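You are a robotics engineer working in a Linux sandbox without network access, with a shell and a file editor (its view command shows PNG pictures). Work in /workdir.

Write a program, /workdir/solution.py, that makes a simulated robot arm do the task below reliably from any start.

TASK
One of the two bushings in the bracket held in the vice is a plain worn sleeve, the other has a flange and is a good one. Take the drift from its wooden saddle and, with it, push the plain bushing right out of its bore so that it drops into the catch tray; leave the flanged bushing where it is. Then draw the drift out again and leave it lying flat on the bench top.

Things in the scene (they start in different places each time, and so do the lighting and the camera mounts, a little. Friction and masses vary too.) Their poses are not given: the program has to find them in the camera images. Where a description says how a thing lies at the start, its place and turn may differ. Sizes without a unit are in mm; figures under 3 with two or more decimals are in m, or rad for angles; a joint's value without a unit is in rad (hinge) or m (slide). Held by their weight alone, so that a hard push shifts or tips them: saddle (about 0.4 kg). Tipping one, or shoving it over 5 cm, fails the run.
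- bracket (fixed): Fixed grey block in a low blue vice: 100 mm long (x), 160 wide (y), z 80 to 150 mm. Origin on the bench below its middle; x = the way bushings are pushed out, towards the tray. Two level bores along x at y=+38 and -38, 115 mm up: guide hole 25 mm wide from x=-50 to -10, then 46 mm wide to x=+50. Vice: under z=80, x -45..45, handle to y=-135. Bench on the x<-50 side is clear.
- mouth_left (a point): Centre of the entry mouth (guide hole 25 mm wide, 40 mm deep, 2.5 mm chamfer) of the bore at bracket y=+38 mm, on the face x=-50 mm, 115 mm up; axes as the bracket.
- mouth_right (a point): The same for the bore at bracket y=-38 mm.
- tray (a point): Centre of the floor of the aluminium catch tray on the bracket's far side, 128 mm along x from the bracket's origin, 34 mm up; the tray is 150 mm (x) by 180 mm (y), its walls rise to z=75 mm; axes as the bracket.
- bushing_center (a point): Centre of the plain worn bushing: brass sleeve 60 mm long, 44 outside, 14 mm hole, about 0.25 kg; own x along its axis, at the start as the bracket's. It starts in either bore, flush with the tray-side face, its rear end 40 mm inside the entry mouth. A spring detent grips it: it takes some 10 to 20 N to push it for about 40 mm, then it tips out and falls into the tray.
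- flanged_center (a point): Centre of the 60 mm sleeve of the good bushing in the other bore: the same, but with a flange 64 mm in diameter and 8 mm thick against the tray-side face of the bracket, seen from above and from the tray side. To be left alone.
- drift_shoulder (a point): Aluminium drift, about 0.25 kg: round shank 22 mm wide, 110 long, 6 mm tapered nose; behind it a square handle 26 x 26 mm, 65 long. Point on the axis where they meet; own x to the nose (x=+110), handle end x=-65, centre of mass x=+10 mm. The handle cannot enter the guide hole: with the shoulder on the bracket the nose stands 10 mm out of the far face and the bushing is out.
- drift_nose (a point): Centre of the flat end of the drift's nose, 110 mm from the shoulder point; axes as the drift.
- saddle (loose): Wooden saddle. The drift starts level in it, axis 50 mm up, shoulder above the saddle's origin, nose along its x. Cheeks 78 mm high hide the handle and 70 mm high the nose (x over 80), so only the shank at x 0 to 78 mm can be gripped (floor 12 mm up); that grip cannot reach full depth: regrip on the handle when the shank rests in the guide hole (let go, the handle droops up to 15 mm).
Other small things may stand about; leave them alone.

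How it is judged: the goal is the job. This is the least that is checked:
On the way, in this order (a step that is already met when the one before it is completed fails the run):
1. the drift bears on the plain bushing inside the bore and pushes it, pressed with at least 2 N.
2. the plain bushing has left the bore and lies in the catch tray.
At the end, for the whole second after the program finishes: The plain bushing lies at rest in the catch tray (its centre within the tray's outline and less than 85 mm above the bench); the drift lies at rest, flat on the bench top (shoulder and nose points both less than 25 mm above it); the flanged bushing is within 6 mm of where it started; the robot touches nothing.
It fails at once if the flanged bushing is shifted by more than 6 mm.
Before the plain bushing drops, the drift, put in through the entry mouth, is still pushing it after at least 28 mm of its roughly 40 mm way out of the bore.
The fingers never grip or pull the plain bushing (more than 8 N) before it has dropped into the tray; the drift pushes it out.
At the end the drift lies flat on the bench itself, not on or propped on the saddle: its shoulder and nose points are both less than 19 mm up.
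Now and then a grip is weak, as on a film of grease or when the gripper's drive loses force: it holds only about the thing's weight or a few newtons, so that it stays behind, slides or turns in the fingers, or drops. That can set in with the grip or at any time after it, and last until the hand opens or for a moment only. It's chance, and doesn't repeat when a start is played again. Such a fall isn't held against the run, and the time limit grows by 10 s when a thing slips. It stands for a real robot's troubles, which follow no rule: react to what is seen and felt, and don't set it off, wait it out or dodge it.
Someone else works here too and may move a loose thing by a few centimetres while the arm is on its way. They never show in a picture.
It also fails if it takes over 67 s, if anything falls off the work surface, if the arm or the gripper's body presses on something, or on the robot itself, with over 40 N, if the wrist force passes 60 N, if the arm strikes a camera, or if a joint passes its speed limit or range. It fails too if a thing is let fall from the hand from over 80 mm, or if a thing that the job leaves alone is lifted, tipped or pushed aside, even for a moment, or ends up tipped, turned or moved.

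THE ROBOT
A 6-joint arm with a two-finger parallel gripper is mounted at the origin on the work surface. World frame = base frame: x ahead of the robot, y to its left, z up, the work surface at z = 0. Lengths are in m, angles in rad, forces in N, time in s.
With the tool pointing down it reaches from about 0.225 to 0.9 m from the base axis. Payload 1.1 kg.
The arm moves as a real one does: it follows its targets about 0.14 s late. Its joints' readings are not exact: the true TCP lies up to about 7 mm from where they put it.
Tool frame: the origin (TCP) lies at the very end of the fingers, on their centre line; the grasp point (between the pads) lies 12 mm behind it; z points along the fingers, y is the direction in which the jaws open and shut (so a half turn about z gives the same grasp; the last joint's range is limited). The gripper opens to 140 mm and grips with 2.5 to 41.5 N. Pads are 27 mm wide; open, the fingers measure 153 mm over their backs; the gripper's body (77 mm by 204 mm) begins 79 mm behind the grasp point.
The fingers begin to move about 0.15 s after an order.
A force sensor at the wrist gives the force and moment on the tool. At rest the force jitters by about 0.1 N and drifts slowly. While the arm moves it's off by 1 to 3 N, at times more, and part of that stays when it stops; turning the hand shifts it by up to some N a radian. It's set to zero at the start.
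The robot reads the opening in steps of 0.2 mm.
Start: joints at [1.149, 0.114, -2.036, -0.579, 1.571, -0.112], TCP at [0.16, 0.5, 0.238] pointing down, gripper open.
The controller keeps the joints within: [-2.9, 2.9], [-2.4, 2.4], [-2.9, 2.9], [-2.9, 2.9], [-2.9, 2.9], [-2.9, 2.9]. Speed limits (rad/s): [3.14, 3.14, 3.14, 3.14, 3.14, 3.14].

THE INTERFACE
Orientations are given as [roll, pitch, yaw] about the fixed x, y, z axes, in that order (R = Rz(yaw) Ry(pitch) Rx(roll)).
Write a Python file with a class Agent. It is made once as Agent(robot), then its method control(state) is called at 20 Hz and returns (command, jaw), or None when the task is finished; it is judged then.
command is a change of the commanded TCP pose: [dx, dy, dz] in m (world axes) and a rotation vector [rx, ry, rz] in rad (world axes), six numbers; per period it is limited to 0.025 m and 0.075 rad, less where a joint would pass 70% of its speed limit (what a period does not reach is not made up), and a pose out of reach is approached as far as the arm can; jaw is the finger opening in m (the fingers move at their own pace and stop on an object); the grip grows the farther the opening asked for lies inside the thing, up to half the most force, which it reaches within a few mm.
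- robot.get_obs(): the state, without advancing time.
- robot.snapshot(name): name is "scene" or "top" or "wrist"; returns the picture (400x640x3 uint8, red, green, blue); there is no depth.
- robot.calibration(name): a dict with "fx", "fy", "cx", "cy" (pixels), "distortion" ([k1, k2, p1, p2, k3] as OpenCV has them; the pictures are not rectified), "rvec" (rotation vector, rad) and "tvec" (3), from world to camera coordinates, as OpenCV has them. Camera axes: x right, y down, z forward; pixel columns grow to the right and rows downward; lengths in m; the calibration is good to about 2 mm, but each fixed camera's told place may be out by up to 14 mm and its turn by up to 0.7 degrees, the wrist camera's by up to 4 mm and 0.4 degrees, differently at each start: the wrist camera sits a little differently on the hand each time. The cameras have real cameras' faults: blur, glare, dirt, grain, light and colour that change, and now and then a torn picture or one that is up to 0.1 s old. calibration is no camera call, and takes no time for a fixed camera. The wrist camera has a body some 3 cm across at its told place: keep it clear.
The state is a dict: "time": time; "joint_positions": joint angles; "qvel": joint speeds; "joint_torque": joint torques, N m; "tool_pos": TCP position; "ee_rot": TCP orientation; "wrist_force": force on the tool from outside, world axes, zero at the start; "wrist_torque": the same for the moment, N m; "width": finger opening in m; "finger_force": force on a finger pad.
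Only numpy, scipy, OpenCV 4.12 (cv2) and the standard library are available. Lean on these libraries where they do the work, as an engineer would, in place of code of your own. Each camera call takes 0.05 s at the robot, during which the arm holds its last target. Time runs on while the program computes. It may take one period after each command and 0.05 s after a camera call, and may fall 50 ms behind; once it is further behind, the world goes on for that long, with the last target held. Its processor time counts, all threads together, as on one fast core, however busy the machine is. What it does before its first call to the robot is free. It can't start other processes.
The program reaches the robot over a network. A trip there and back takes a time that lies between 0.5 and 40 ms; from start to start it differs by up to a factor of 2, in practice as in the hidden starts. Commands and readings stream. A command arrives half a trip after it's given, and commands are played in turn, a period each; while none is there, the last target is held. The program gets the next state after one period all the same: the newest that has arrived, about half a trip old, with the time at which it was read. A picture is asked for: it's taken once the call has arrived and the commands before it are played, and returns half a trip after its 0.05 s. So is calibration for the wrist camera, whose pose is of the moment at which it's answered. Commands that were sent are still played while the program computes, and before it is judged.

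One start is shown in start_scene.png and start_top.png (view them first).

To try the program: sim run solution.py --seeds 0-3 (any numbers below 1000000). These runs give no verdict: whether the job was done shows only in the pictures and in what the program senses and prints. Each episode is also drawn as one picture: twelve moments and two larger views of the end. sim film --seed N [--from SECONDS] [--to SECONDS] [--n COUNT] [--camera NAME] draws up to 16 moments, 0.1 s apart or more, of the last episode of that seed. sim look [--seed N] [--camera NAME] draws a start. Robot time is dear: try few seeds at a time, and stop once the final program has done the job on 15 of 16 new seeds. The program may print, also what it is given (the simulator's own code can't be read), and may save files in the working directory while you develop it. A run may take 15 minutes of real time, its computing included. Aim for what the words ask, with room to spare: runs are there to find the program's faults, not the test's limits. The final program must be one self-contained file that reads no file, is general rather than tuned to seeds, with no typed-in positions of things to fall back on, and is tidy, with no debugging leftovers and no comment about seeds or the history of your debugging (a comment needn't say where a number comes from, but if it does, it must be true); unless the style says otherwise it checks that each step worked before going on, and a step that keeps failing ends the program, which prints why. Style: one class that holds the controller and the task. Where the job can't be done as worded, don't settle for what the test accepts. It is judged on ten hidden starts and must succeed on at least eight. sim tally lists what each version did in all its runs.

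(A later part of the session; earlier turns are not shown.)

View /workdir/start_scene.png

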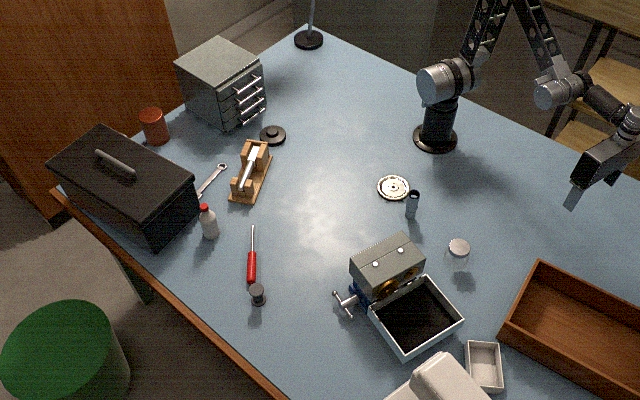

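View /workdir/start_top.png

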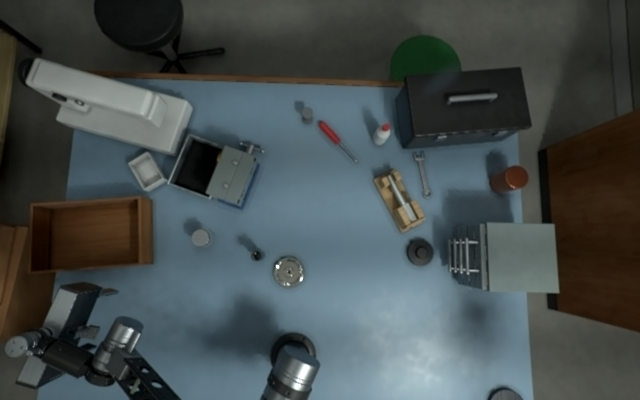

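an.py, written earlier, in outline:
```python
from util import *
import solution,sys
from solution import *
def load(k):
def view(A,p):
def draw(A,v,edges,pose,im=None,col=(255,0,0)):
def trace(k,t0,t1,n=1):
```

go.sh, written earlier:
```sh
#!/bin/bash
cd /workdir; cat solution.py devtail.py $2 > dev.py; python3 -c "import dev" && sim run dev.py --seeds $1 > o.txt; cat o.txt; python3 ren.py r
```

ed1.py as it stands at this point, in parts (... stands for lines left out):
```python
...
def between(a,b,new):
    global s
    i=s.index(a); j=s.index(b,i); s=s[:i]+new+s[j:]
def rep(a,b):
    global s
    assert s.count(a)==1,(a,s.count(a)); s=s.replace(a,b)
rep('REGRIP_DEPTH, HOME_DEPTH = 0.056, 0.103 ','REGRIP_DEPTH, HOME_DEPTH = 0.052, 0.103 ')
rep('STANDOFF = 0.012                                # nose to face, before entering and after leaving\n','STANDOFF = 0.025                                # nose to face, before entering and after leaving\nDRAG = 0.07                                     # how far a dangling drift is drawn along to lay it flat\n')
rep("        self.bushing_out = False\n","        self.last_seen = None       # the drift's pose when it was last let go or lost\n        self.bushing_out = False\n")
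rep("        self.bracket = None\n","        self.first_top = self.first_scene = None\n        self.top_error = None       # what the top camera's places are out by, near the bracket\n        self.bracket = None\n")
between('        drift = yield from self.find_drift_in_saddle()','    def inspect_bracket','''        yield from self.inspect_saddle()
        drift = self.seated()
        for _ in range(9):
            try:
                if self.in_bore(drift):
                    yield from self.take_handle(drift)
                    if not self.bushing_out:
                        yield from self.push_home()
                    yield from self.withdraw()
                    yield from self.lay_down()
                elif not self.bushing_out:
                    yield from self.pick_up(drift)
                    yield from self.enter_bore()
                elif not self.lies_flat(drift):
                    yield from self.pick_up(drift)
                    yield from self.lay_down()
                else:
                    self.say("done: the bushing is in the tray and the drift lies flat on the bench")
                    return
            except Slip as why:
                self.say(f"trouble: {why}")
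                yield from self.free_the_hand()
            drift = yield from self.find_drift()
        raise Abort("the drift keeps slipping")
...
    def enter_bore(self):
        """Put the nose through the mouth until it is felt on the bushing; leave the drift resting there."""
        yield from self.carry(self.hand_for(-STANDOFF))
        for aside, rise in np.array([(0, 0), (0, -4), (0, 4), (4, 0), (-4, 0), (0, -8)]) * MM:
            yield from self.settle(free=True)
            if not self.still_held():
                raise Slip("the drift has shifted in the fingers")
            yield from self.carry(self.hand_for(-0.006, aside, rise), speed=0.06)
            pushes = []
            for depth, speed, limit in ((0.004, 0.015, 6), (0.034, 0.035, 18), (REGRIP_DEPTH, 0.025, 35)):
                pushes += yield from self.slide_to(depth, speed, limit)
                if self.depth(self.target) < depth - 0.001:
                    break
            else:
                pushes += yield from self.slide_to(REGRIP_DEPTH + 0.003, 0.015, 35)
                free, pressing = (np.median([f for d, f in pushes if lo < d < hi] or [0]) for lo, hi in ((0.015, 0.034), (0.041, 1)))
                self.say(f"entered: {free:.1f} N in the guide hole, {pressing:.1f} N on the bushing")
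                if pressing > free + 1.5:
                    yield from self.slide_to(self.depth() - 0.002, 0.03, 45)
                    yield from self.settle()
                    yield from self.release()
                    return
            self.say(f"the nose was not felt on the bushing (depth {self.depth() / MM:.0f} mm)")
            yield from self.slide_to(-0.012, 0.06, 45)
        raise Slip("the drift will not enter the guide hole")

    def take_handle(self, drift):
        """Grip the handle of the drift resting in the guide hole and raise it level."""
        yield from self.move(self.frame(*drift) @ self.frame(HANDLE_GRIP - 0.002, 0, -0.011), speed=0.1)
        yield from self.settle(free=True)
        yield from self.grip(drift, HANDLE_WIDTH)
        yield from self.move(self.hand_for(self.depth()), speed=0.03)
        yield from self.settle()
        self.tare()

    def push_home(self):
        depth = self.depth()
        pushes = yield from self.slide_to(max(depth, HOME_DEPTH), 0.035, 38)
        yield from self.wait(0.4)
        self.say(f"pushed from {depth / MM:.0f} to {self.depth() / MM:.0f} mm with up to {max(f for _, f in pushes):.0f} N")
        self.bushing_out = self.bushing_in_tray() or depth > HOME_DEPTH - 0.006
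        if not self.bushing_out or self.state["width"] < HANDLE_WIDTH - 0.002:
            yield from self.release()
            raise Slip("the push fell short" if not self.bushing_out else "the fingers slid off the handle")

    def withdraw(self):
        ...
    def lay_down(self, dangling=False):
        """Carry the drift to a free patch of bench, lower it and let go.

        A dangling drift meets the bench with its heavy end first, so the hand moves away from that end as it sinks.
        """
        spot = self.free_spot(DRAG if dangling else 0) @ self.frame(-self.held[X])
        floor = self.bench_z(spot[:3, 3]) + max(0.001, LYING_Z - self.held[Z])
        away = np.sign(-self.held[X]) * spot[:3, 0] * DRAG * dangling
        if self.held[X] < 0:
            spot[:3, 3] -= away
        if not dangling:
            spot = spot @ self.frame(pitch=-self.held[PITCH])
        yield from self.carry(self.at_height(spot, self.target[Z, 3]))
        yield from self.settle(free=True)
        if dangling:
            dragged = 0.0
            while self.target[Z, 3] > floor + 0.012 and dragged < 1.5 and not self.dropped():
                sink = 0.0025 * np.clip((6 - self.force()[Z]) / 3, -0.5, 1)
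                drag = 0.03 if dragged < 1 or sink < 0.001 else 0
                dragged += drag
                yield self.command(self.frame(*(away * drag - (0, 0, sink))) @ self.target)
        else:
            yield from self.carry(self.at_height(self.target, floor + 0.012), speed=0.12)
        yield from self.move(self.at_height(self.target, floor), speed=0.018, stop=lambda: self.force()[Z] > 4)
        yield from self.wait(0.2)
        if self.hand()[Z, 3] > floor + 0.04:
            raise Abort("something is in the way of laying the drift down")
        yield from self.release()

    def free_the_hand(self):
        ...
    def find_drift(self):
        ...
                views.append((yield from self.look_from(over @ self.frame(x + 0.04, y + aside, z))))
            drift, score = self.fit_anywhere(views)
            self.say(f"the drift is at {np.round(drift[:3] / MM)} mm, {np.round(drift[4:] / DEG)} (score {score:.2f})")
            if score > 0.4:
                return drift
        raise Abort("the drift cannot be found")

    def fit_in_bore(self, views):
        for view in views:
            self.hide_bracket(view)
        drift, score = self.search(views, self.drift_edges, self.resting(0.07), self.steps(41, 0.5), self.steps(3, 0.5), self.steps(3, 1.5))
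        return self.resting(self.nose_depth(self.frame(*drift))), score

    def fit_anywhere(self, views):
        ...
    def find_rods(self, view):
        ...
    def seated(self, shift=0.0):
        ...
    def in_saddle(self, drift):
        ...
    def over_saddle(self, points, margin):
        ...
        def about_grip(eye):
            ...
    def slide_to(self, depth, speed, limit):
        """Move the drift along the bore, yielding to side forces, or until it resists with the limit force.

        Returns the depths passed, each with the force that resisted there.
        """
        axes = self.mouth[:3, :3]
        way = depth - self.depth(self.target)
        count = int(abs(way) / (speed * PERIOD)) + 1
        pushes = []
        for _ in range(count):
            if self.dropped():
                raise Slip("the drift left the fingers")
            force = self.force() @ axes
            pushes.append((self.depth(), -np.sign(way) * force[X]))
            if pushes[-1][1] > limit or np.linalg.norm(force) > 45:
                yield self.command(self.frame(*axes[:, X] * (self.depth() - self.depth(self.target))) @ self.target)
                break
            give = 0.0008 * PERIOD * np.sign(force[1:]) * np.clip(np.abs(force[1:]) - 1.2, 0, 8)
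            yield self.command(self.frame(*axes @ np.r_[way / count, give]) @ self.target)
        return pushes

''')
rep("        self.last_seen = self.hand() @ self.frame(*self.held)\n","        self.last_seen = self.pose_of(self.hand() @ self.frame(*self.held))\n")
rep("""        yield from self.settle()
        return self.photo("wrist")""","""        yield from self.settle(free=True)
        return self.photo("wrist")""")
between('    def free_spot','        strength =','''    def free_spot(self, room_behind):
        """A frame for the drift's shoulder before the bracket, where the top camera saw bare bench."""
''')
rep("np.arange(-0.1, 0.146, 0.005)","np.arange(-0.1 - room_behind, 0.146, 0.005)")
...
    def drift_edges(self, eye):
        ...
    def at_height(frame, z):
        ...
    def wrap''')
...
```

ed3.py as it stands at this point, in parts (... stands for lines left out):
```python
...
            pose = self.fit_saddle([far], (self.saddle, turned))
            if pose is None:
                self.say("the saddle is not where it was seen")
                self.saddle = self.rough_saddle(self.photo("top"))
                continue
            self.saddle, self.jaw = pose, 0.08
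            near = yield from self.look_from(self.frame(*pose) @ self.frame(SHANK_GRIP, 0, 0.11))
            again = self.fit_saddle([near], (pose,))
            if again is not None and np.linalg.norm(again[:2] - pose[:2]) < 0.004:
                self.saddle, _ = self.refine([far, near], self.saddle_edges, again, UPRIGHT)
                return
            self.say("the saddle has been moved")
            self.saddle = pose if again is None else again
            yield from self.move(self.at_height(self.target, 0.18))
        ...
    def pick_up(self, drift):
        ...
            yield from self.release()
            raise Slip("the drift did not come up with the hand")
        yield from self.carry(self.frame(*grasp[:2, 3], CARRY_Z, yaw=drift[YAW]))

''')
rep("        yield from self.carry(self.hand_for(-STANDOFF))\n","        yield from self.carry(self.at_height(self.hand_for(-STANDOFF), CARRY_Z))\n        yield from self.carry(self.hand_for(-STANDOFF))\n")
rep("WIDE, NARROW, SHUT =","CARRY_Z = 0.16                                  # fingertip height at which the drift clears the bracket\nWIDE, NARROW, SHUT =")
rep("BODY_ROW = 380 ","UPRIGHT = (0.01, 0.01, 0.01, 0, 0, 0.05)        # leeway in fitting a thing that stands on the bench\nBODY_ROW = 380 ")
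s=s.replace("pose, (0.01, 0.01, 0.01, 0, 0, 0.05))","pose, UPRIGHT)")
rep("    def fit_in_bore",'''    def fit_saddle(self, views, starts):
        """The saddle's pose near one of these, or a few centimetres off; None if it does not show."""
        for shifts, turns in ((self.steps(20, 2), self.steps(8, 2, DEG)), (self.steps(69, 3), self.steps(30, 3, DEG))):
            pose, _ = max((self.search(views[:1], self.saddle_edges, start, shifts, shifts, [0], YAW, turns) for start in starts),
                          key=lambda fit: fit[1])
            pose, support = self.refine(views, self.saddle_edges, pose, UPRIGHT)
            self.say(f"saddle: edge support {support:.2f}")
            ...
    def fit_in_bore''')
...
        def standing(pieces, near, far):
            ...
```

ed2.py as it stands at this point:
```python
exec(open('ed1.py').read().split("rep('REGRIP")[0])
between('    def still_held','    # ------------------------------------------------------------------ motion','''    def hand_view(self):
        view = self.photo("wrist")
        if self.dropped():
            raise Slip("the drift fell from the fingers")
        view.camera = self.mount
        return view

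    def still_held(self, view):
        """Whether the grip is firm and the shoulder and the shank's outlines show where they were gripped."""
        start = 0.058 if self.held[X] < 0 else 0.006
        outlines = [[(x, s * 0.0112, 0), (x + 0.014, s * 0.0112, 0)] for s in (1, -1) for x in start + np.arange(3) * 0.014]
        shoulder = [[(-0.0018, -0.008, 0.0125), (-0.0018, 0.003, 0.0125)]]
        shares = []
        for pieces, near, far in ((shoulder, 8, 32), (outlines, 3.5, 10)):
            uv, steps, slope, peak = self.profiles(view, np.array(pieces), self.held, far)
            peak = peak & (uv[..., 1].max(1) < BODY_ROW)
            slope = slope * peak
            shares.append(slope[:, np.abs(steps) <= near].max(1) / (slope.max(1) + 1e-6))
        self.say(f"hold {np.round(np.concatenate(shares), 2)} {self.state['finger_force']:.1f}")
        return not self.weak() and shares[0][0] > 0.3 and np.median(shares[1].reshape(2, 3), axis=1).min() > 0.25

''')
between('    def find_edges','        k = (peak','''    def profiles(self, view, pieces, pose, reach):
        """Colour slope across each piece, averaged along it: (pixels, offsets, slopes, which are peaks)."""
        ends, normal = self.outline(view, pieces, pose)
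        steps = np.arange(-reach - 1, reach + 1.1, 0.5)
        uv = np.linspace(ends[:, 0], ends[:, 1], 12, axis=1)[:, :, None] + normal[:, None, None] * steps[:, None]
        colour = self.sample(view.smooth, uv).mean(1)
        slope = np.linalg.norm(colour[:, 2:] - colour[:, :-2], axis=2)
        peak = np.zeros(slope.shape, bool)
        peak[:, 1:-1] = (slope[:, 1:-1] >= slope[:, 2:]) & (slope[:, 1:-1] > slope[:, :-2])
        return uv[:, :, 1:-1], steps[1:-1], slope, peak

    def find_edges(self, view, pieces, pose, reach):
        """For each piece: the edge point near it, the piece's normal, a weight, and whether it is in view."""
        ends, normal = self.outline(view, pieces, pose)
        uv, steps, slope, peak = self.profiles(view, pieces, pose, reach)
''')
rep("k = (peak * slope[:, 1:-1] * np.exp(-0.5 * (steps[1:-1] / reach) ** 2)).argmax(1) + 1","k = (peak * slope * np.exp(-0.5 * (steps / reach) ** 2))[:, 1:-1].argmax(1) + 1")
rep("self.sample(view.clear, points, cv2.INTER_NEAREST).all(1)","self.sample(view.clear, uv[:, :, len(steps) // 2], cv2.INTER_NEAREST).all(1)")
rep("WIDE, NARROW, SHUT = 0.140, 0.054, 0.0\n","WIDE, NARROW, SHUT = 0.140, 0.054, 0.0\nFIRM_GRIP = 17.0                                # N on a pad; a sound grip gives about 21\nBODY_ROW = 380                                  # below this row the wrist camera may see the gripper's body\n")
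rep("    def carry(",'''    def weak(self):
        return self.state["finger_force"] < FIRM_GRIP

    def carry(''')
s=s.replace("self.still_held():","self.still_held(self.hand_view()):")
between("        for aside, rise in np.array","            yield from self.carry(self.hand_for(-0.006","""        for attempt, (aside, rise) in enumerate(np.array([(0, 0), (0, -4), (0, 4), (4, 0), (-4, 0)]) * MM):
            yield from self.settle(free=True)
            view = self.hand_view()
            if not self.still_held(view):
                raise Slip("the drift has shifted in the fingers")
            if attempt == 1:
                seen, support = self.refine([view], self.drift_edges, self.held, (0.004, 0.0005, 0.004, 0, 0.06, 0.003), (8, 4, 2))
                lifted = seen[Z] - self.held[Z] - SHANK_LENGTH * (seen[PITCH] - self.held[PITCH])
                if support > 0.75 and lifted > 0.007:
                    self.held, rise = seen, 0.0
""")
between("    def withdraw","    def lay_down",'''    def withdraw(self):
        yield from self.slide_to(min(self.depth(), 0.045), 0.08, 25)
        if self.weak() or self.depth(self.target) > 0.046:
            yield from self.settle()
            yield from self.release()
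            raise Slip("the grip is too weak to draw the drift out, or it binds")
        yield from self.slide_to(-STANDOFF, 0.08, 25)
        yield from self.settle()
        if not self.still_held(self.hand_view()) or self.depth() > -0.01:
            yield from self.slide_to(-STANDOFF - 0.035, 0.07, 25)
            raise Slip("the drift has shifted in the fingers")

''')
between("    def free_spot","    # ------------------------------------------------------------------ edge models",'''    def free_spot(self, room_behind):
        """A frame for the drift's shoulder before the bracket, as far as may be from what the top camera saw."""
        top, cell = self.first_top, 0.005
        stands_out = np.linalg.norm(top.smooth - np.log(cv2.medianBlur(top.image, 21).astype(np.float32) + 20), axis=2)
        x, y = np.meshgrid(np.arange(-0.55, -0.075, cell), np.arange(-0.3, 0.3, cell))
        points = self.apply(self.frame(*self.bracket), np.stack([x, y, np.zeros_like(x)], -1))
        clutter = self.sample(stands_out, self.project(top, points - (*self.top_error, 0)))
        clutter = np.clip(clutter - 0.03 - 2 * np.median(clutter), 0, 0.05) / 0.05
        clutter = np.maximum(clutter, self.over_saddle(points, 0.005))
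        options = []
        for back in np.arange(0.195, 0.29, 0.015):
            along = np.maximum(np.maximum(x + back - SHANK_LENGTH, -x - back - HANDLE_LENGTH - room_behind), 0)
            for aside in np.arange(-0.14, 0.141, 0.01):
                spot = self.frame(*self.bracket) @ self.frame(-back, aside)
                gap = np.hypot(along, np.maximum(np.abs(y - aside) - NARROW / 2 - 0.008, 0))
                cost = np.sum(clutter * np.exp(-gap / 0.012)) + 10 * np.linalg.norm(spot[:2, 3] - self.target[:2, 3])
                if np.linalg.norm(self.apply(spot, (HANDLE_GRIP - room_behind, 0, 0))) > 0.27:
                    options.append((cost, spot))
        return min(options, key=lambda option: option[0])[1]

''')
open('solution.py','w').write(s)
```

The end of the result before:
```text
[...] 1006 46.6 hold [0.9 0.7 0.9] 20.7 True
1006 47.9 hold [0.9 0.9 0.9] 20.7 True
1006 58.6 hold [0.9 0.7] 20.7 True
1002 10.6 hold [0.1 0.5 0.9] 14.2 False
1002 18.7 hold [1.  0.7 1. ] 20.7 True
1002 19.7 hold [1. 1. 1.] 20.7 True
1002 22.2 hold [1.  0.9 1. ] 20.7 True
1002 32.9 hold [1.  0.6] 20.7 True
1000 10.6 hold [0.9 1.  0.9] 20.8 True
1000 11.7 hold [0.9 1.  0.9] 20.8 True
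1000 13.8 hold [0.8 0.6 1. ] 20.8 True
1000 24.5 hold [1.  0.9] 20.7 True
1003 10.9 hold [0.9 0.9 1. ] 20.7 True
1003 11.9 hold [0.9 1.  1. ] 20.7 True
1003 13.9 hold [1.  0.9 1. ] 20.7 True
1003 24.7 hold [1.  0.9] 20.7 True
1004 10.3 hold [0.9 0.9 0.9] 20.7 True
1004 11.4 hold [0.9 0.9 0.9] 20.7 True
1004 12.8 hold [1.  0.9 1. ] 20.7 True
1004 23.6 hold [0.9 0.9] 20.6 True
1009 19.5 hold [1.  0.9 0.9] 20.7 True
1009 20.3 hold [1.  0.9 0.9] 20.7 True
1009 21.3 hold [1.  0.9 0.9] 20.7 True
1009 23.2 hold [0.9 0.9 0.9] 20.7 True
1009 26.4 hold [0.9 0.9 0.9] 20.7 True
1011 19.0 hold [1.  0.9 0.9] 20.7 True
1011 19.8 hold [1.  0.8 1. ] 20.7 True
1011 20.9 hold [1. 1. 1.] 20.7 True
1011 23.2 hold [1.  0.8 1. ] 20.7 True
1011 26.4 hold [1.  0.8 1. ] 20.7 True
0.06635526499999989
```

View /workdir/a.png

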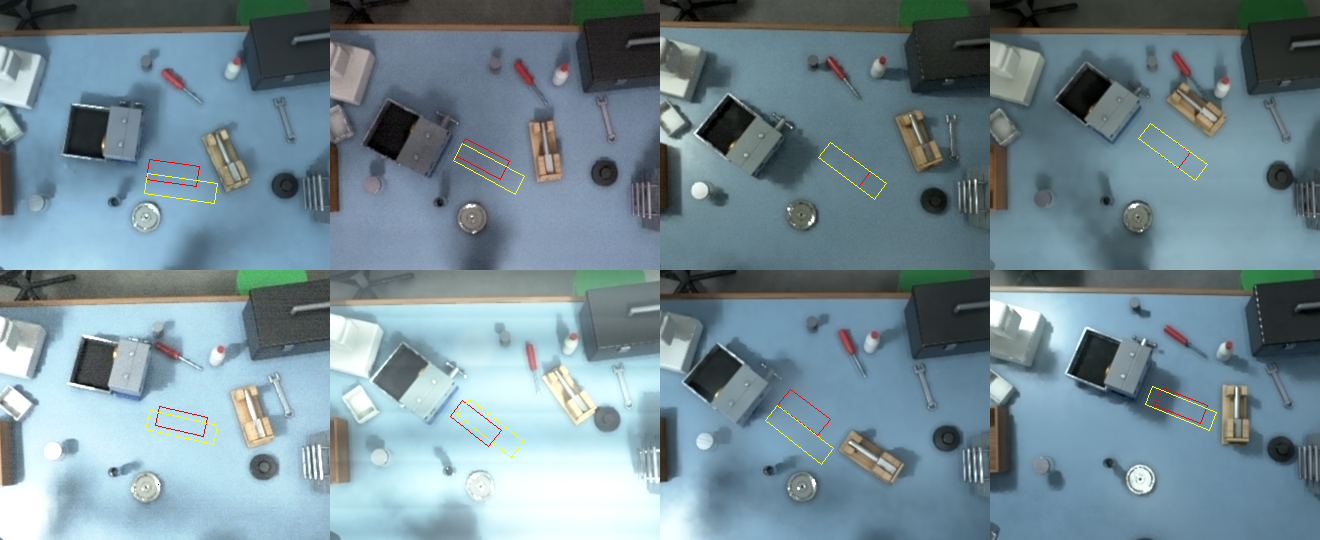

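```bash
cd /workdir; cat > ed4.py <<'E'
exec(open('ed1.py').read().split("rep('REGRIP")[0])
between('            pushes = []\n            for depth, speed','    def take_handle','''            pushes = []
            for depth, speed, limit in ((0.004, 0.015, 6), (0.034, 0.035, 18), (self.regrip_depth, 0.025, 35)):
                pushes += yield from self.slide_to(depth, speed, limit)
                if self.depth(self.target) < depth - 0.001:
                    break
            if depth == self.regrip_depth:
                break
            self.say(f"the nose is blocked at a depth of {self.depth() / MM:.0f} mm")
            yield from self.slide_to(-0.012, 0.06, 45)
        else:
            raise Slip("the drift will not enter the guide hole")
        free = np.median([force for at, force in pushes if 0.015 < at < 0.034])
        pressing = np.median([force for _, force in pushes[-4:]])
        self.say(f"entered: {free:.1f} N in the guide hole, {pressing:.1f} N on the bushing")
        self.regrip_depth = min(self.regrip_depth + 0.006, REGRIP_DEPTH + 0.012)
        if pressing < free + 1.5:
            yield from self.slide_to(-STANDOFF, 0.07, 45)
            raise Slip("the nose was not felt on the bushing")
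        yield from self.slide_to(self.depth() + 0.002, 0.03, 45)
        yield from self.settle()
        yield from self.release()

''')
rep("        self.bushing_out = False\n","        self.regrip_depth = REGRIP_DEPTH    # grows, as each entry may push the bushing on\n        self.bushing_out = False\n")
rep("""                    yield from self.withdraw()
                    yield from self.lay_down()
""","""                    yield from self.withdraw()
                    yield from self.lay_down()
""")
rep("""            drift = yield from self.find_drift()
""","""            if self.bushing_out and self.lies_flat(self.last_seen) and self.state["time"] > LAST_LOOK:
                yield from self.move(self.frame(z=0.05) @ self.target)
                self.say("the drift is laid down; no time is left to look at it again")
                return
            drift = yield from self.find_drift()
""")
rep("UPRIGHT = (","LAST_LOOK = 61.0                                # s after which a final look would overrun the time allowed\nUPRIGHT = (")
open('solution.py','w').write(s)
E
python3 ed4.py; cat > inj.py <<'E'
Dev=Agent
class Agent(Dev):
    t0=None; done=False
    def control(s,st):
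        r=Dev.control(s,st)
        if r is None: return r
        if s.t0 is None and s.held is not None and COND(s): s.t0=st['time']; s.say('INJECT')
        if s.t0 is not None and not s.done:
            if s.jaw>0 or st['time']>s.t0+DUR: s.done=True
            else: return r[0],JAW
        return r
E
mk(){ (echo "COND=lambda s: $2; DUR=$3; JAW=$4"; cat inj.py) > inj_$1.py; }
mk A "s.held[0]<0 and s.hand()[2,3]>0.09" 0.3 0.03
mk B "s.held[0]<0 and s.hand()[2,3]>0.15 and np.linalg.norm(s.hand()[:2,3]-s.saddle[:2])>0.1" 99 0.0222
mk C "s.held[0]>0 and s.depth()>0.06" 99 0.0262
mk D "s.held[0]>0 and s.bushing_out and s.depth()<0.03" 99 0.0262
./go.sh 5 inj_A.py; ./go.sh 7 inj_B.py; ./go.sh 8 inj_C.py; ./go.sh 10 inj_D.py
```

```text
seed 5: ran (39.0 s, 1.12 s of it while the program computed)
  peaks (forces smoothed over 0.04 s; joint_speed as a share of its limit): {'wrist_N': 18.67, 'joint_speed': 0.39}
  printed:
      4.2 s  bracket: edge support 0.82, flange left 0.04, right 0.32
      6.0 s  saddle: edge support 0.81
      7.1 s  saddle: edge support 0.62
      9.5 s  gripped: 21.4 mm, 21 N
     10.2 s  hold [0.97 0.93 0.93] 20.7
     10.6 s  INJECT
     11.3 s  trouble: the drift fell from the fingers
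     14.0 s  saddle: edge support 0.79
     14.0 s  the drift is at [ 549. -286.   51.] mm, [0. 9.] (score 0.66)
     17.3 s  gripped: 21.4 mm, 21 N
     18.0 s  hold [0.96 0.78 0.92] 20.7
     21.3 s  hold [0.91 0.91 0.96] 20.7
     24.0 s  entered: 0.8 N in the guide hole, 5.4 N on the bushing
     25.6 s  the drift is 50 mm into the bore (score 0.73)
     26.5 s  gripped: 26.3 mm, 20 N
     29.0 s  pushed from 52 to 104 mm with up to 5 N
     29.0 s  new brass in the tray: 3728 square mm
     31.3 s  hold [0.95 0.92] 20.5
     37.3 s  the drift is at [ 414. -100.   15.] mm, [ 1. 60.] (score 0.77)
     37.3 s  done: the bushing is in the tray and the drift lies flat on the bench
    d/v_1799215153871_12460.pkl [0.5645 0.142  0.004  0.     0.     1.0406] [ 0.5463 -0.2868  0.0015  0.      0.      0.1557]
seed 5 drawn, picture: /workdir/pics/film_39_5.png
1 run
seed 7: ran (50.39 s, 1.12 s of it while the program computed)
  peaks (forces smoothed over 0.04 s; joint_speed as a share of its limit): {'wrist_N': 49.37, 'joint_speed': 0.34}
  printed:
      4.0 s  bracket: edge support 0.84, flange left 0.30, right 0.01
      6.0 s  saddle: edge support 0.96
      7.1 s  saddle: edge support 0.89
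      9.6 s  gripped: 21.4 mm, 21 N
     10.3 s  hold [0.99 0.97 0.96] 20.7
     11.7 s  INJECT
     13.5 s  hold [0.27 0.17 0.81] 0.0
     13.5 s  trouble: the drift has shifted in the fingers
     21.2 s  the drift is at [425. -29.  15.] mm, [ 1. 46.] (score 0.81)
     25.0 s  gripped: 21.6 mm, 21 N
     25.7 s  hold [0.92 0.9  0.97] 20.7
     27.9 s  hold [0.93 0.95 0.96] 20.7
     30.6 s  entered: -0.2 N in the guide hole, 4.9 N on the bushing
     32.1 s  the drift is 48 mm into the bore (score 0.69)
     33.0 s  gripped: 25.9 mm, 21 N
     35.6 s  pushed from 47 to 101 mm with up to 9 N
     35.6 s  new brass in the tray: 0 square mm
     36.2 s  trouble: the push fell short
     37.2 s  the drift is 64 mm into the bore (score 0.83)
     38.3 s  gripped: 25.9 mm, 21 N
     40.5 s  pushed from 64 to 103 mm with up to 5 N
     40.5 s  new brass in the tray: 2256 square mm
     42.8 s  hold [0.97 0.95] 20.7
     48.7 s  the drift is at [499. -68.  15.] mm, [ 1. 60.] (score 0.73)
     48.7 s  done: the bushing is in the tray and the drift lies flat on the bench
    d/v_1799215273830_15848.pkl [0.5193 0.1486 0.0021 0.     0.     1.0117] [ 0.3937 -0.3126  0.0022  0.      0.      0.708 ]
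seed 7 drawn, picture: /workdir/pics/film_40_7.png
1 run
seed 8: ran (34.99 s, 0.71 s of it while the program computed)
  peaks (forces smoothed over 0.04 s; joint_speed as a share of its limit): {'wrist_N': 6.84, 'joint_speed': 0.35}
  printed:
      4.0 s  bracket: edge support 0.90, flange left 0.02, right 0.23
      6.3 s  saddle: edge support 0.84
      7.4 s  saddle: edge support 0.82
      9.8 s  gripped: 21.4 mm, 21 N
     10.6 s  hold [0.97 0.96 0.92] 20.7
     14.3 s  hold [0.98 0.95 0.98] 20.7
     17.0 s  entered: 0.4 N in the guide hole, 6.7 N on the bushing
     18.6 s  the drift is 50 mm into the bore (score 0.70)
     19.5 s  gripped: 26.5 mm, 20 N
     20.6 s  INJECT
     22.0 s  pushed from 52 to 104 mm with up to 6 N
     22.0 s  new brass in the tray: 4048 square mm
     23.6 s  trouble: the grip is too weak to draw the drift out, or it binds
     24.3 s  the drift is 65 mm into the bore (score 0.76)
     25.5 s  gripped: 25.9 mm, 21 N
     27.8 s  hold [0.97 0.96] 20.6
     33.4 s  the drift is at [462.  21.  14.] mm, [ 1. 75.] (score 0.80)
     33.4 s  done: the bushing is in the tray and the drift lies flat on the bench
    d/v_1799215327306_19901.pkl [0.5421 0.216  0.001  0.     0.     1.3177] [ 0.4546 -0.35    0.0023  0.      0.      0.1314]
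seed 8 drawn, picture: /workdir/pics/film_41_8.png
1 run
seed 10: ran (32.47 s, 0.72 s of it while the program computed)
  peaks (forces smoothed over 0.04 s; joint_speed as a share of its limit): {'wrist_N': 6.62, 'joint_speed': 0.4}
  printed:
      4.6 s  bracket: edge support 0.90, flange left 0.32, right 0.04
      6.3 s  saddle: edge support 0.87
      7.4 s  saddle: edge support 0.79
      9.8 s  gripped: 21.4 mm, 21 N
     10.5 s  hold [0.96 0.95 0.95] 20.7
     13.1 s  hold [0.97 0.91 0.97] 20.7
     15.8 s  entered: 0.0 N in the guide hole, 6.7 N on the bushing
     17.5 s  the drift is 51 mm into the bore (score 0.71)
     18.4 s  gripped: 26.9 mm, 20 N
     20.9 s  pushed from 52 to 104 mm with up to 8 N
     20.9 s  new brass in the tray: 2888 square mm
     22.2 s  INJECT
     23.2 s  hold [0.39 0.94] 10.5
     23.8 s  trouble: the drift has shifted in the fingers
     30.8 s  the drift is at [ 394. -128.   17.] mm, [ 1. 54.] (score 0.77)
     30.8 s  done: the bushing is in the tray and the drift lies flat on the bench
    d/v_1799215371433_23138.pkl [0.6592 0.0335 0.005  0.     0.     0.9703] [ 0.5088 -0.2771  0.0046  0.      0.      0.1045]
seed 10 drawn, picture: /workdir/pics/film_42_10.png
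1 run
```

```bash
cd /workdir; python3 -c "
from an import *
trace(7,13.3,19,3);print();trace(7,32.9,36,4);print();trace(10,22,29,5);print();trace(5,32.5,35,3)"; sim film --seed 7 --from 11.5 --to 19 --n 12 --camera scene
```

View /workdir/pics/part_0_7.png

```text
13.57 d -25.2 [-110.5   -0.5   -7.8   -0. ] [-124.6    0.    -7.6] F [-0.1  0.   0.1] M [-0.6  0.4 -1. ] 22.2 0.0
13.72 d -33.2 [-118.5    0.6   -8.4    0. ] [-159.4    2.    -7.6] F [ 0.1  0.2 -1.2] M [-1.7 -8.  -0. ] 22.2 0.0
13.88 d -61.8 [-147.1    2.1   -8.3    0. ] [-202.3    4.4   -7.6] F [ 0.7  1.7 -1.5] M [-0.5 -4.1 -0.6] 22.2 0.0
14.03 d -102.2 [-187.5    4.1   -8.1    0. ] [-241.1    6.6   -7.6] F [-1.1  1.3 -1. ] M [-2.1 -1.   0. ] 22.2 0.0
14.18 d -142.6 [-227.9    6.4   -8.     0. ] [-263.5    7.9   -7.6] F [-0.4  0.4  0.7] M [-0.9  3.7  0.9] 22.2 0.0
14.32 d -170.8 [-256.1    8.2   -8.     0. ] [-265.3    8.    -7.6] F [-1.4  1.1 -0.6] M [-1.   8.2  0.1] 22.2 0.0
14.47 d -179.1 [-264.4    8.6   -8.     0. ] [-265.3    8.    -7.6] F [-0.5  0.3 -0.2] M [-1.3  3.7 -0.3] 22.2 0.0
14.62 d -179.6 [-264.9    8.5   -8.     0. ] [-262.8    8.5  -10.5] F [0. 0. 0.] M [-1.   0.5 -1. ] 22.2 0.0
14.78 d -179.0 [-264.3    7.9   -8.4    0. ] [-256.5    8.5  -18. ] F [-0.4  0.3  0.8] M [-2.6  3.3 -0.4] 22.2 0.0
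14.93 d -174.0 [-259.3    8.1  -15.2    0. ] [-250.2    8.5  -25.5] F [0.2 0.8 1.7] M [-1.3  1.  -0.7] 22.2 0.0
15.07 d -167.6 [-252.9    8.6  -23.3    0. ] [-243.9    8.5  -33. ] F [-0.1 -0.5  0.3] M [-1.6  0.2 -0.2] 22.2 0.0
15.22 d -161.1 [-246.4    8.6  -30.8    0. ] [-237.6    8.5  -40.5] F [-0.1 -0.7  0.3] M [-0.2  1.5  0.9] 22.2 0.0
15.38 d -154.8 [-240.     8.5  -38.2    0. ] [-231.3    8.5  -48. ] F [ 0.1 -0.1  0.4] M [-1.9  1.4  1. ] 22.2 0.0
15.53 d -148.5 [-233.7    8.5  -45.6    0. ] [-225.     8.5  -55.5] F [-0.3  0.7 -0.2] M [-1.5 -0.6  1.2] 22.2 0.0
15.68 d -142.2 [-227.5    8.8  -53.3    0. ] [-218.7    8.5  -63. ] F [-0.3  0.4 -0.4] M [-1.3  0.   0. ] 22.2 0.0
15.82 d -136.0 [-221.3    9.5  -61.     0. ] [-212.4    8.5  -70.5] F [-0.6 -0.4 -0.4] M [-0.7  2.   0. ] 22.2 0.0
15.97 d -129.7 [-215.     9.   -68.3    0. ] [-206.1    8.5  -78. ] F [-0.5  1.2  0.4] M [-0.4  0.5 -0.4] 22.2 0.0
16.12 d -123.3 [-208.6    8.7  -75.7    0. ] [-199.8    8.5  -85.5] F [0.3 0.3 0.3] M [-0.1  0.4  0.1] 22.2 0.0
16.27 d -117.0 [-202.3    8.6  -83.1    0. ] [-193.5    8.5  -93. ] F [ 0.4 -0.1 -0.5] M [-1.3 -1.1 -0. ] 22.2 0.0
16.43 d -110.7 [-196.     5.5  -88.4   -0. ] [-191.4    8.5  -95.7] F [-4.9  2.9 30.6] M [121.8  95.    4.7] 22.2 15.0
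16.57 d -106.9 [-192.2   -1.4  -88.1   -0.1] [-185.1    8.5  -91.9] F [-7.7  3.1 44.5] M [121.3 167.7   5.9] 22.2 22.1
16.73 d -102.0 [-187.3    0.2  -88.    -0.1] [-178.8    8.5  -88.2] F [-3.7 -2.  21. ] M [-10.3  92.8   3.4] 22.2 10.3
16.88 d -95.8 [-181.1    5.4  -88.1   -0.1] [-174.6    8.5  -87.9] F [-1.7 -1.4  3.3] M [-11.5  17.3   1.7] 22.2 1.7
17.02 d -90.6 [-175.9    8.4  -87.6   -0. ] [-174.6    8.5  -95.4] F [ 0.1 -0.2  0.6] M [-0.7 -1.3 -0.3] 22.2 0.0
17.18 d -88.2 [-173.5    3.2  -88.3   -0.2] [-168.3    8.5  -91.7] F [-4.8  5.8 42.8] M [184.5 104.7   2.9] 22.2 20.8
17.32 d -84.9 [-170.2    1.6  -88.1   -0.1] [-162.     8.5  -87.9] F [-4.3 -1.1 22.4] M [ 13.8 106.9   4.3] 22.2 11.0
17.48 d -79.1 [-164.4    5.9  -88.1   -0. ] [-159.9    8.5  -87.1] F [-2.3 -1.   2.8] M [-12.6  21.4  -0.1] 22.2 1.8
17.62 d -75.5 [-160.7    8.9  -87.8    0. ] [-159.9    8.5  -88.8] F [-0.  -0.2  0.1] M [-1.5 -1.7 -0.2] 22.2 0.0
17.77 d -75.1 [-160.4    8.9  -88.3    0. ] [-159.9    8.5  -91.7] F [-0.7  1.1  3.9] M [24.6 20.9  1.2] 22.2 2.2
17.93 d -74.2 [-159.5    6.2  -88.3   -0.1] [-160.1    8.1  -88.3] F [-1.4  2.6 17.2] M [81.7 41.2  0.6] 22.2 8.7
18.07 d 0.0 [-159.6    6.8  -88.1   -0.1] [-160.1    8.1  -88.3] F [ 0.3 -0.7  2.6] M [-14.1  -4.5   0.4] 22.2 1.2
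18.23 d 0.0 [-159.6    7.1  -88.2   -0.1] [-160.1    8.1  -88.3] F [ 0.3 -0.7  2.6] M [-14.2  -6.8  -0.7] 22.2 1.1
18.38 d 0.0 [-159.8    7.6  -88.2   -0.1] [-160.1    8.1  -88.3] F [ 0.1 -0.3  3.1] M [-6.7  0.7 -0.4] 42.4 1.3
18.52 d 0.0 [-160.2    8.   -88.3   -0.1] [-160.1    8.1  -74.4] F [ 0.5 -0.8  1.8] M [-13.5  -6.1  -1.8] 53.5 0.8
18.68 d 0.0 [-161.3   10.8  -82.     0.1] [-160.1    8.1  -40.5] F [ 0.6 -0.1 -1.7] M [-1.6  0.7  0.5] 54.1 0.0
18.82 d 0.0 [-161.5   11.2  -55.     0.1] [-160.1    8.1    1.4] F [ 1.3 -0.7  2. ] M [-0.8 -0.8 -0.2] 54.1 0.0
18.98 d 0.0 [-161.1   10.   -14.9    0.1] [-160.1    8.1   39.2] F [ 0.2  0.8 -0.2] M [-1.   0.7 -0.1] 54.1 0.0

32.94 d 47.9 [-84.9   0.3 -19.   -4.2] [-84.7   0.5 -19.2] F [-0.   0.1  0.5] M [-4.5  3.9  0.2] 25.9 20.7
33.14 d 47.5 [-85.3   0.4 -18.9  -4.1] [-85.8   0.1 -13.4] F [ 0.5 -0.5  0.5] M [-11.8 -26.9  -5.9] 25.9 20.7
33.34 d 46.5 [-87.2   0.5 -14.3  -1.2] [-86.1   0.  -11.4] F [ 0.2 -0.1 -2.5] M [-5.   7.  -0.8] 25.9 20.7
33.54 d 47.2 [-86.8   0.3 -11.8  -0.1] [-86.1   0.  -11.4] F [-0.1 -0.  -2. ] M [-0.9  2.3  1.9] 25.9 20.7
33.74 d 47.4 [-86.6   0.1 -11.6   0. ] [-80.9   0.  -11.4] F [-0.2 -0.2 -0.2] M [-0.2  9.4  0.8] 25.9 20.7
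33.94 d 52.4 [-81.6  -0.3 -10.8   0. ] [-74.1   0.  -11.4] F [-1.1  0.5  0.2] M [ 2.4 30.1  1.9] 25.9 20.8
34.14 d 59.5 [-74.5  -0.3 -11.1   0. ] [-67.2   0.  -11.4] F [-1.7 -0.3  0.9] M [-2.4 24.4 -1.1] 25.9 20.8
34.34 d 66.4 [-67.6  -0.3 -11.1   0. ] [-60.3   0.  -11.3] F [-2.1 -0.5  1.3] M [ 5.8 43.5  1.7] 25.9 20.7
34.54 d 73.4 [-60.6  -0.3 -11.1   0. ] [-53.4   0.  -11.2] F [-2.4  0.2  1.7] M [ 2.5 45.9  1.7] 25.7 20.7
34.74 d 80.3 [-53.7  -0.2 -11.1   0. ] [-46.5   0.  -11.1] F [-1.5 -0.5  1.5] M [-0.6 45.4  1. ] 25.7 20.7
34.94 d 86.8 [-47.2  -0.3 -11.1   0.1] [-39.6   0.  -11. ] F [-7.2  0.4  4.6] M [ 16.5 144.6   7.9] 21.4 30.4
35.14 d 92.6 [-41.4  -0.3 -10.9   0.2] [-32.7   0.1 -10. ] F [-8.5  1.9  7.9] M [ 54.6 172.1  13.5] 21.4 30.2
35.34 d 99.4 [-34.6  -0.3 -10.    0.2] [-31.    0.2  -9.7] F [-7.2  1.1  5.6] M [ 34.3 142.3   9.5] 21.4 30.3
35.54 d 101.4 [-32.6  -0.3  -9.7   0.2] [-31.    0.2  -9.7] F [-7.2  1.2  5.5] M [ 28.7 142.4   6.1] 21.4 30.3
35.93 d 0.0 [-32.6  -0.2  -9.7   0.2] [-31.    0.2  -9.7] F [-7.   1.   5.6] M [ 28.1 138.9   6.7] 21.4 30.3

22.09 d 36.9 [-97.5  -0.  -11.3   0. ] [-112.7    0.1  -10.9] F [-0.1  0.3  0.4] M [-5.7 -0.3 -2. ] 26.3 20.5
22.34 d 17.5 [-116.9   -0.   -11.3    0. ] [-132.2    0.1  -10.9] F [ 0.1 -0.1  1.2] M [0.  6.  1.1] 26.3 20.5
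22.59 d -1.9 [-136.3   -0.2  -11.1    0. ] [-151.6    0.1  -10.9] F [ 0.4  0.7 -0.9] M [-2.   5.4 -1.5] 26.5 10.5
22.84 d -20.9 [-155.3   -0.3  -11.     0. ] [-159.4    0.1  -10.9] F [-0.8  0.7 -0.2] M [-1.5 12.7 -0.1] 26.5 10.5
23.28 d -24.4 [-158.8   -0.3  -11.     0. ] [-165.8    0.1  -10.9] F [-0.1  0.4 -0. ] M [ 0.3  7.  -1. ] 26.5 10.5
23.53 d -34.4 [-168.8   -0.2  -11.1    0. ] [-181.7    0.1  -10.9] F [0.3 0.9 0.2] M [-1.1  5.6  0.1] 26.5 10.5
23.78 d -50.7 [-185.1   -0.4  -10.9    0. ] [-194.3    1.7  -10.9] F [ 0.5  0.5 -0.2] M [-1.3  4.8  1. ] 26.5 10.5
24.03 d -59.5 [-193.9    8.8  -11.1   -0. ] [-191.5   48.1  -10.9] F [ 0.3 -1.8 -0.2] M [-13.5   7.3  -2. ] 26.5 10.5
24.28 d -56.7 [-191.1   63.9  -10.9    0. ] [-187.3  120.   -10.9] F [ 0.  -3.2  0.8] M [-4.2  5.7 -0.2] 26.5 10.5
24.53 d -52.3 [-186.7  133.   -10.6   -0. ] [-184.5  166.3  -10.9] F [-0.4  0.2  0.5] M [4.3 4.3 0.7] 26.5 10.5
24.78 d -50.2 [-184.6  165.9  -10.5   -0. ] [-184.4  168.   -10.9] F [0.1 0.6 0. ] M [ 5.2  6.7 -1.1] 26.5 10.5
25.03 d -50.2 [-184.6  166.5  -11.4   -0.1] [-192.6  166.6  -20.5] F [ 0.2 -0.3  0.7] M [-2.   2.7 -0.5] 26.5 10.5
25.28 d -60.0 [-194.4  167.8  -24.1   -0. ] [-203.1  166.6  -33. ] F [ 0.4  0.2 -0.9] M [-1.5  5.6 -0.3] 26.5 10.5
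25.53 d -70.8 [-205.2  167.6  -36.5   -0. ] [-213.6  166.6  -45.5] F [-0.4 -0.7  0.3] M [-1.5  5.7 -1.1] 26.5 10.5
25.78 d -81.3 [-215.7  167.5  -49.    -0. ] [-224.1  166.6  -58. ] F [-0.4 -0.7  0.4] M [-2.6  5.8 -1.3] 26.5 10.5
26.03 d -91.8 [-226.2  167.5  -61.4   -0. ] [-234.6  166.6  -70.5] F [0.8 0.6 0.3] M [-2.2  6.2 -0.3] 26.5 10.5
26.28 d -102.3 [-236.7  167.5  -73.9   -0. ] [-245.1  166.6  -83. ] F [-0.9  0.6 -0.1] M [-0.8  4.7 -0.1] 26.5 10.5
26.53 d -112.8 [-247.2  167.5  -86.4   -0. ] [-255.6  166.6  -95.5] F [-0.2 -0.6  0.1] M [-2.2  6.5  1.3] 26.5 10.5
26.78 d -120.6 [-255.   167.5  -98.9   -0. ] [-255.6  166.6 -103.8] F [-0.6  0.1  0.2] M [-2.4  7.5 -1.8] 26.5 10.5
27.03 d -120.8 [-255.2  167.5 -105.3   -0. ] [-255.6  166.6 -109.5] F [-0.5 -0.1  0.4] M [-2.2  6.   0.1] 26.5 10.5
27.28 d -120.8 [-255.2  167.6 -111.1   -0. ] [-255.6  166.6 -113.3] F [ 0.4 -0.2  0. ] M [-1.7  7.6 -0.5] 26.5 10.5
27.53 d 0.0 [-255.2  167.5 -113.5   -0. ] [-255.6  166.6 -113.3] F [0.  0.2 2.2] M [-1.9  0.  -0.4] 26.1 0.0
27.78 d 0.0 [-255.2  167.5 -113.5   -0. ] [-255.6  166.6 -113.3] F [-0.  -0.   2.4] M [-1.2  0.1  0.4] 38.0 0.0
28.03 d 0.0 [-255.3  168.6 -110.8    0. ] [-255.6  166.6  -77.2] F [-0.7  0.4  0.8] M [ 1.  -0.1 -0.2] 53.9 0.0
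28.28 d 0.0 [-255.4  169.3  -63.4    0. ] [-255.6  166.6   -4. ] F [0.9 0.1 2.6] M [-0.3  1.1 -0.6] 54.1 0.0
28.53 d 0.0 [-255.2  167.4   10.7   -0. ] [-255.6  166.6   53.3] F [1.4 0.3 3. ] M [-1.7  0.5 -0.1] 54.1 0.0
28.78 d 0.0 [-255.2  167.    56.8   -0. ] [-245.5  172.2   64.7] F [-0.3 -0.4  2.4] M [-2.1  0.3 -1. ] 54.1 0.0

32.53 d -123.6 [-259.   -29.2  -12.2   -0. ] [-259.1  -28.3  -32.5] F [-0.3 -0.3  1.5] M [-3.9  5.4 -0.2] 26.1 20.5
32.68 d -123.6 [-259.   -29.5  -25.3   -0. ] [-259.1  -28.3  -57.2] F [-0.5  0.3  1.5] M [-1.7  6.4  0.8] 26.1 20.5
32.83 d -123.6 [-259.   -29.3  -48.1    0. ] [-259.1  -28.3  -81.9] F [ 0.5 -1.6 -0.7] M [-2.1  7.   0.8] 26.1 20.5
32.98 d -123.6 [-259.1  -28.8  -73.5    0. ] [-259.1  -28.3  -99.3] F [ 0.4 -0.5  0.7] M [-2.9  7.   0.3] 26.1 20.5
33.13 d -123.7 [-259.2  -28.   -94.3    0. ] [-259.1  -28.3 -103.4] F [-1.3 -0.9 -0.5] M [-3.4  7.6  0.6] 26.1 20.5
33.28 d -123.7 [-259.2  -27.7 -103.2    0. ] [-259.1  -28.3 -105.6] F [-0.  -0.4 -0.2] M [-0.5  6.8  0.2] 26.1 20.5
33.43 d -123.6 [-259.1  -28.9 -104.1    0. ] [-259.1  -28.3 -109.3] F [-1.  -0.   0.8] M [-1.4  4.6 -0.4] 26.1 20.5
33.58 d -123.8 [-259.2  -29.  -107.4    0. ] [-259.1  -28.3 -112.9] F [-0.6 -0.2  0.4] M [-1.5  6.2  0.1] 26.1 20.5
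33.73 d -123.9 [-259.3  -28.7 -111.5    0. ] [-259.1  -28.3 -115.1] F [-0.2 -0.1  2.6] M [ -3.4   9.7 -11.3] 25.9 20.6
33.88 d -123.8 [-259.3  -30.9 -111.9   -0. ] [-259.3  -29.7 -111.8] F [-0.9  3.5 19.8] M [74.2 24.9 -2.8] 25.9 20.7
34.03 d 0.0 [-259.5  -30.4 -111.8    0. ] [-259.3  -29.7 -111.8] F [-0.1 -0.7  4.6] M [-19.6   8.2   1.4] 25.9 20.7
34.18 d 0.0 [-259.6  -30.2 -111.8    0. ] [-259.3  -29.7 -111.8] F [ 0.1 -1.   4.7] M [-24.1   8.    1.6] 25.9 20.7
34.33 d 0.0 [-259.7  -29.5 -112.2    0. ] [-259.3  -29.7 -111.8] F [-0.4  0.3  2.2] M [-0.2  0.5 -0. ] 45.9 0.0
34.48 d 0.0 [-259.7  -29.5 -112.1    0. ] [-259.3  -29.7  -97.5] F [-0.2 -0.2  2.1] M [-2.5  0.1 -0.6] 53.7 0.0
34.63 d 0.0 [-259.8  -28.4 -104.6    0.1] [-259.3  -29.7  -62.4] F [-0.3 -0.2  0.9] M [-3.2  1.  -0.3] 54.1 0.0
34.78 d 0.0 [-259.8  -28.   -76.6    0.1] [-259.3  -29.7  -17.8] F [-0.3 -1.7  2. ] M [-1.8 -1.   0.8] 54.1 0.0
34.93 d 0.0 [-259.7  -29.2  -34.2    0. ] [-259.3  -29.7   24.9] F [-1.3 -0.9  0.7] M [-2.3  0.2  0.7] 54.1 0.0
picture: /workdir/pics/part_1_7.png
```

```text
The path /workdir/pics/part_0_7.png does not exist. Please provide a valid path.
```

```bash
cd /workdir; cat > ed5.py <<'E'
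exec(open('ed1.py').read().split("rep('REGRIP")[0])
between('    def fit_saddle','    def fit_in_bore','''    def fit_saddle(self, views, starts, needed=0.58):
        """The saddle's pose within a few centimetres of one of these; None without the needed edge support."""
        soft = SimpleNamespace(**{**vars(views[0]), "tensor": cv2.GaussianBlur(views[0].tensor, (0, 0), 2)})
        wide, fine = self.steps(70, 3.5), self.steps(6, 1)
        rough = [self.search([soft], self.saddle_edges, start, wide, wide, [0], YAW, self.steps(30, 4, DEG))[0] for start in starts]
        pose, _ = max((self.search(views, self.saddle_edges, start, fine, fine, self.steps(3, 3), YAW, self.steps(4, 1, DEG))
                       for start in (*rough, starts[0])), key=lambda fit: fit[1])
        pose, support = self.refine(views, self.saddle_edges, pose, UPRIGHT)
        self.say(f"saddle: edge support {support:.2f}")
        return pose if support > needed else None

''')
rep("self.fit_saddle([near], (pose,))","self.fit_saddle([near], (pose,), needed=0.4)")
rep("> 2.8:","> 2.7:")
rep("""        yield from self.move(self.frame(*drift) @ self.frame(HANDLE_GRIP - 0.002, 0, -0.011), speed=0.1)
""","""        grasp = self.frame(*drift) @ self.frame(HANDLE_GRIP, 0, -0.011)
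        if self.target[Z, 3] > CARRY_Z:
            self.jaw = NARROW
            yield from self.move(self.at_height(grasp, CARRY_Z))
        yield from self.move(grasp, speed=0.1)
""")
rep("SHANK_GRIP, HANDLE_GRIP = 0.025, -0.022","SHANK_GRIP, HANDLE_GRIP = 0.025, -0.024")
rep("""        if not self.bushing_out or self.state["width"] < HANDLE_WIDTH - 0.002:""","""        if not self.bushing_out or self.off_handle():""")
rep("    def weak(self):",'''    def off_handle(self):
        """Whether fingers that gripped the handle have slid onto the narrower shank."""
        return self.held[X] > 0 and self.state["width"] < (SHANK_WIDTH + HANDLE_WIDTH) / 2

    def weak(self):''')
rep("if pushes[-1][1] > limit or np.linalg.norm(force) > 45:","if pushes[-1][1] > limit or np.linalg.norm(force) > 45 or (way > 0 and self.off_handle()):")
between("            while self.target[Z, 3] > floor + 0.012","        else:\n            yield from self.carry(self.at_height(self.target, floor","""            while self.target[Z, 3] > floor + 0.008 and dragged < 1.5 and not self.dropped():
                pressing = self.force()[Z] > 5
                sink = 0.002 if self.target[Z, 3] > floor + 0.04 else 0.001
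                if pressing:
                    sink = min(0, self.target[Z, 3] - self.hand()[Z, 3]) - 0.0003
                drag = 0.022 if dragged < 1 or pressing else 0
                dragged += drag
                yield self.command(self.frame(*(away * drag - (0, 0, sink))) @ self.target)
            if self.dropped():
                raise Slip("the drift slid from the fingers")
""")
rep("max(0.001, LYING_Z - self.held[Z])","max(0.001, LYING_Z - self.held[Z]) + 0.0005")
rep("floor + 0.012), speed=0.12)","floor + 0.010), speed=0.12)")
rep("floor), speed=0.018,","floor), speed=0.013,")
between("            if self.bushing_out and self.lies_flat(self.last_seen)","            drift = yield from self.find_drift()","")
rep("""                    yield from self.withdraw()
                    yield from self.lay_down()
""","""                    yield from self.withdraw()
                    yield from self.lay_down()
                    if self.state["time"] > LAST_LOOK:
                        yield from self.move(self.frame(z=0.05) @ self.target)
                        self.say("the drift is laid down; no time is left to look at it again")
                        return
""")
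open('solution.py','w').write(s)
E
python3 ed5.py; cat > t6.py <<'E'
from an import *
import time
rng=np.random.default_rng(0)
for k in (1001,1006,1002,1000,1003,1004,1009,1011,5,7,8,10):
    A,D=load(k); V=[view(A,p) for p in D['pics'] if p['n']=='wrist']; out=[]; A.say=lambda t:out.append(t[-4:])
    true=A.refine(V[2:4],A.saddle_edges,A.saddle,UPRIGHT)[0]; E=[]
    for i in range(8):
        st=true+rng.uniform(-1,1,6)*[.04,.04,0,0,0,.3]; st[2]=0
        tu=A.pose_of(A.frame(*st)@A.frame(.05,yaw=np.pi)); t=time.process_time()
        p=A.fit_saddle([V[2]],(st,tu) if i%2 else (tu,st)) if i<6 else A.fit_saddle([V[3]],(st,),.4); t=time.process_time()-t
        E.append(np.linalg.norm((p-true)[:2])*1e3 if p is not None else -1)
    print(k,np.array(E),out,round(t,2))
E
python3 t6.py
```

```text
1001 [0.1 0.1 0.1 0.1 0.1 0.1 0.6 0.4] ['0.91', '0.91', '0.91', '0.91', '0.91', '0.91', '0.84', '0.79'] 0.65
1006 [ 0.5  0.5  0.5  0.5  0.5  0.5 27.5 15.9] ['0.90', '0.90', '0.90', '0.90', '0.90', '0.90', '0.80', '0.84'] 0.43
1002 [0.4 0.4 0.4 0.4 0.4 0.4 1.  0.9] ['0.87', '0.87', '0.87', '0.87', '0.87', '0.87', '0.74', '0.72'] 0.45
1000 [3.3 3.2 3.2 3.1 3.2 3.3 3.4 3.3] ['0.81', '0.76', '0.75', '0.76', '0.76', '0.81', '0.82', '0.82'] 0.42
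1003 [1.  1.1 1.  1.  1.  1.  0.2 0.2] ['0.81', '0.81', '0.81', '0.82', '0.81', '0.81', '0.73', '0.75'] 0.45
1004 [0.2 0.2 0.2 0.2 0.2 0.2 0.2 0.4] ['0.88', '0.88', '0.88', '0.88', '0.88', '0.88', '0.72', '0.74'] 0.41
1009 [0.1 0.1 0.1 0.1 0.1 0.1 1.1 1. ] ['0.81', '0.82', '0.82', '0.81', '0.81', '0.81', '0.79', '0.77'] 0.43
1011 [0.2 0.2 0.2 0.2 0.1 0.2 0.4 0.4] ['0.85', '0.85', '0.84', '0.87', '0.85', '0.85', '0.70', '0.87'] 0.47
5 [0.1 0.  0.1 0.1 0.1 0.1 0.8 0.8] ['0.81', '0.81', '0.79', '0.81', '0.81', '0.81', '0.62', '0.62'] 0.43
7 [0.2 0.2 0.2 0.2 0.2 0.2 0.3 0.3] ['0.96', '0.96', '0.96', '0.96', '0.96', '0.96', '0.87', '0.87'] 0.53
8 [ 0.3  0.3  0.3  0.3  0.3  0.3 21.1  0.6] ['0.88', '0.85', '0.88', '0.88', '0.88', '0.88', '0.79', '0.79'] 0.46
10 [0.3 0.3 0.3 0.3 0.3 0.3 0.4 0.4] ['0.87', '0.87', '0.87', '0.87', '0.87', '0.87', '0.79', '0.79'] 0.53
```

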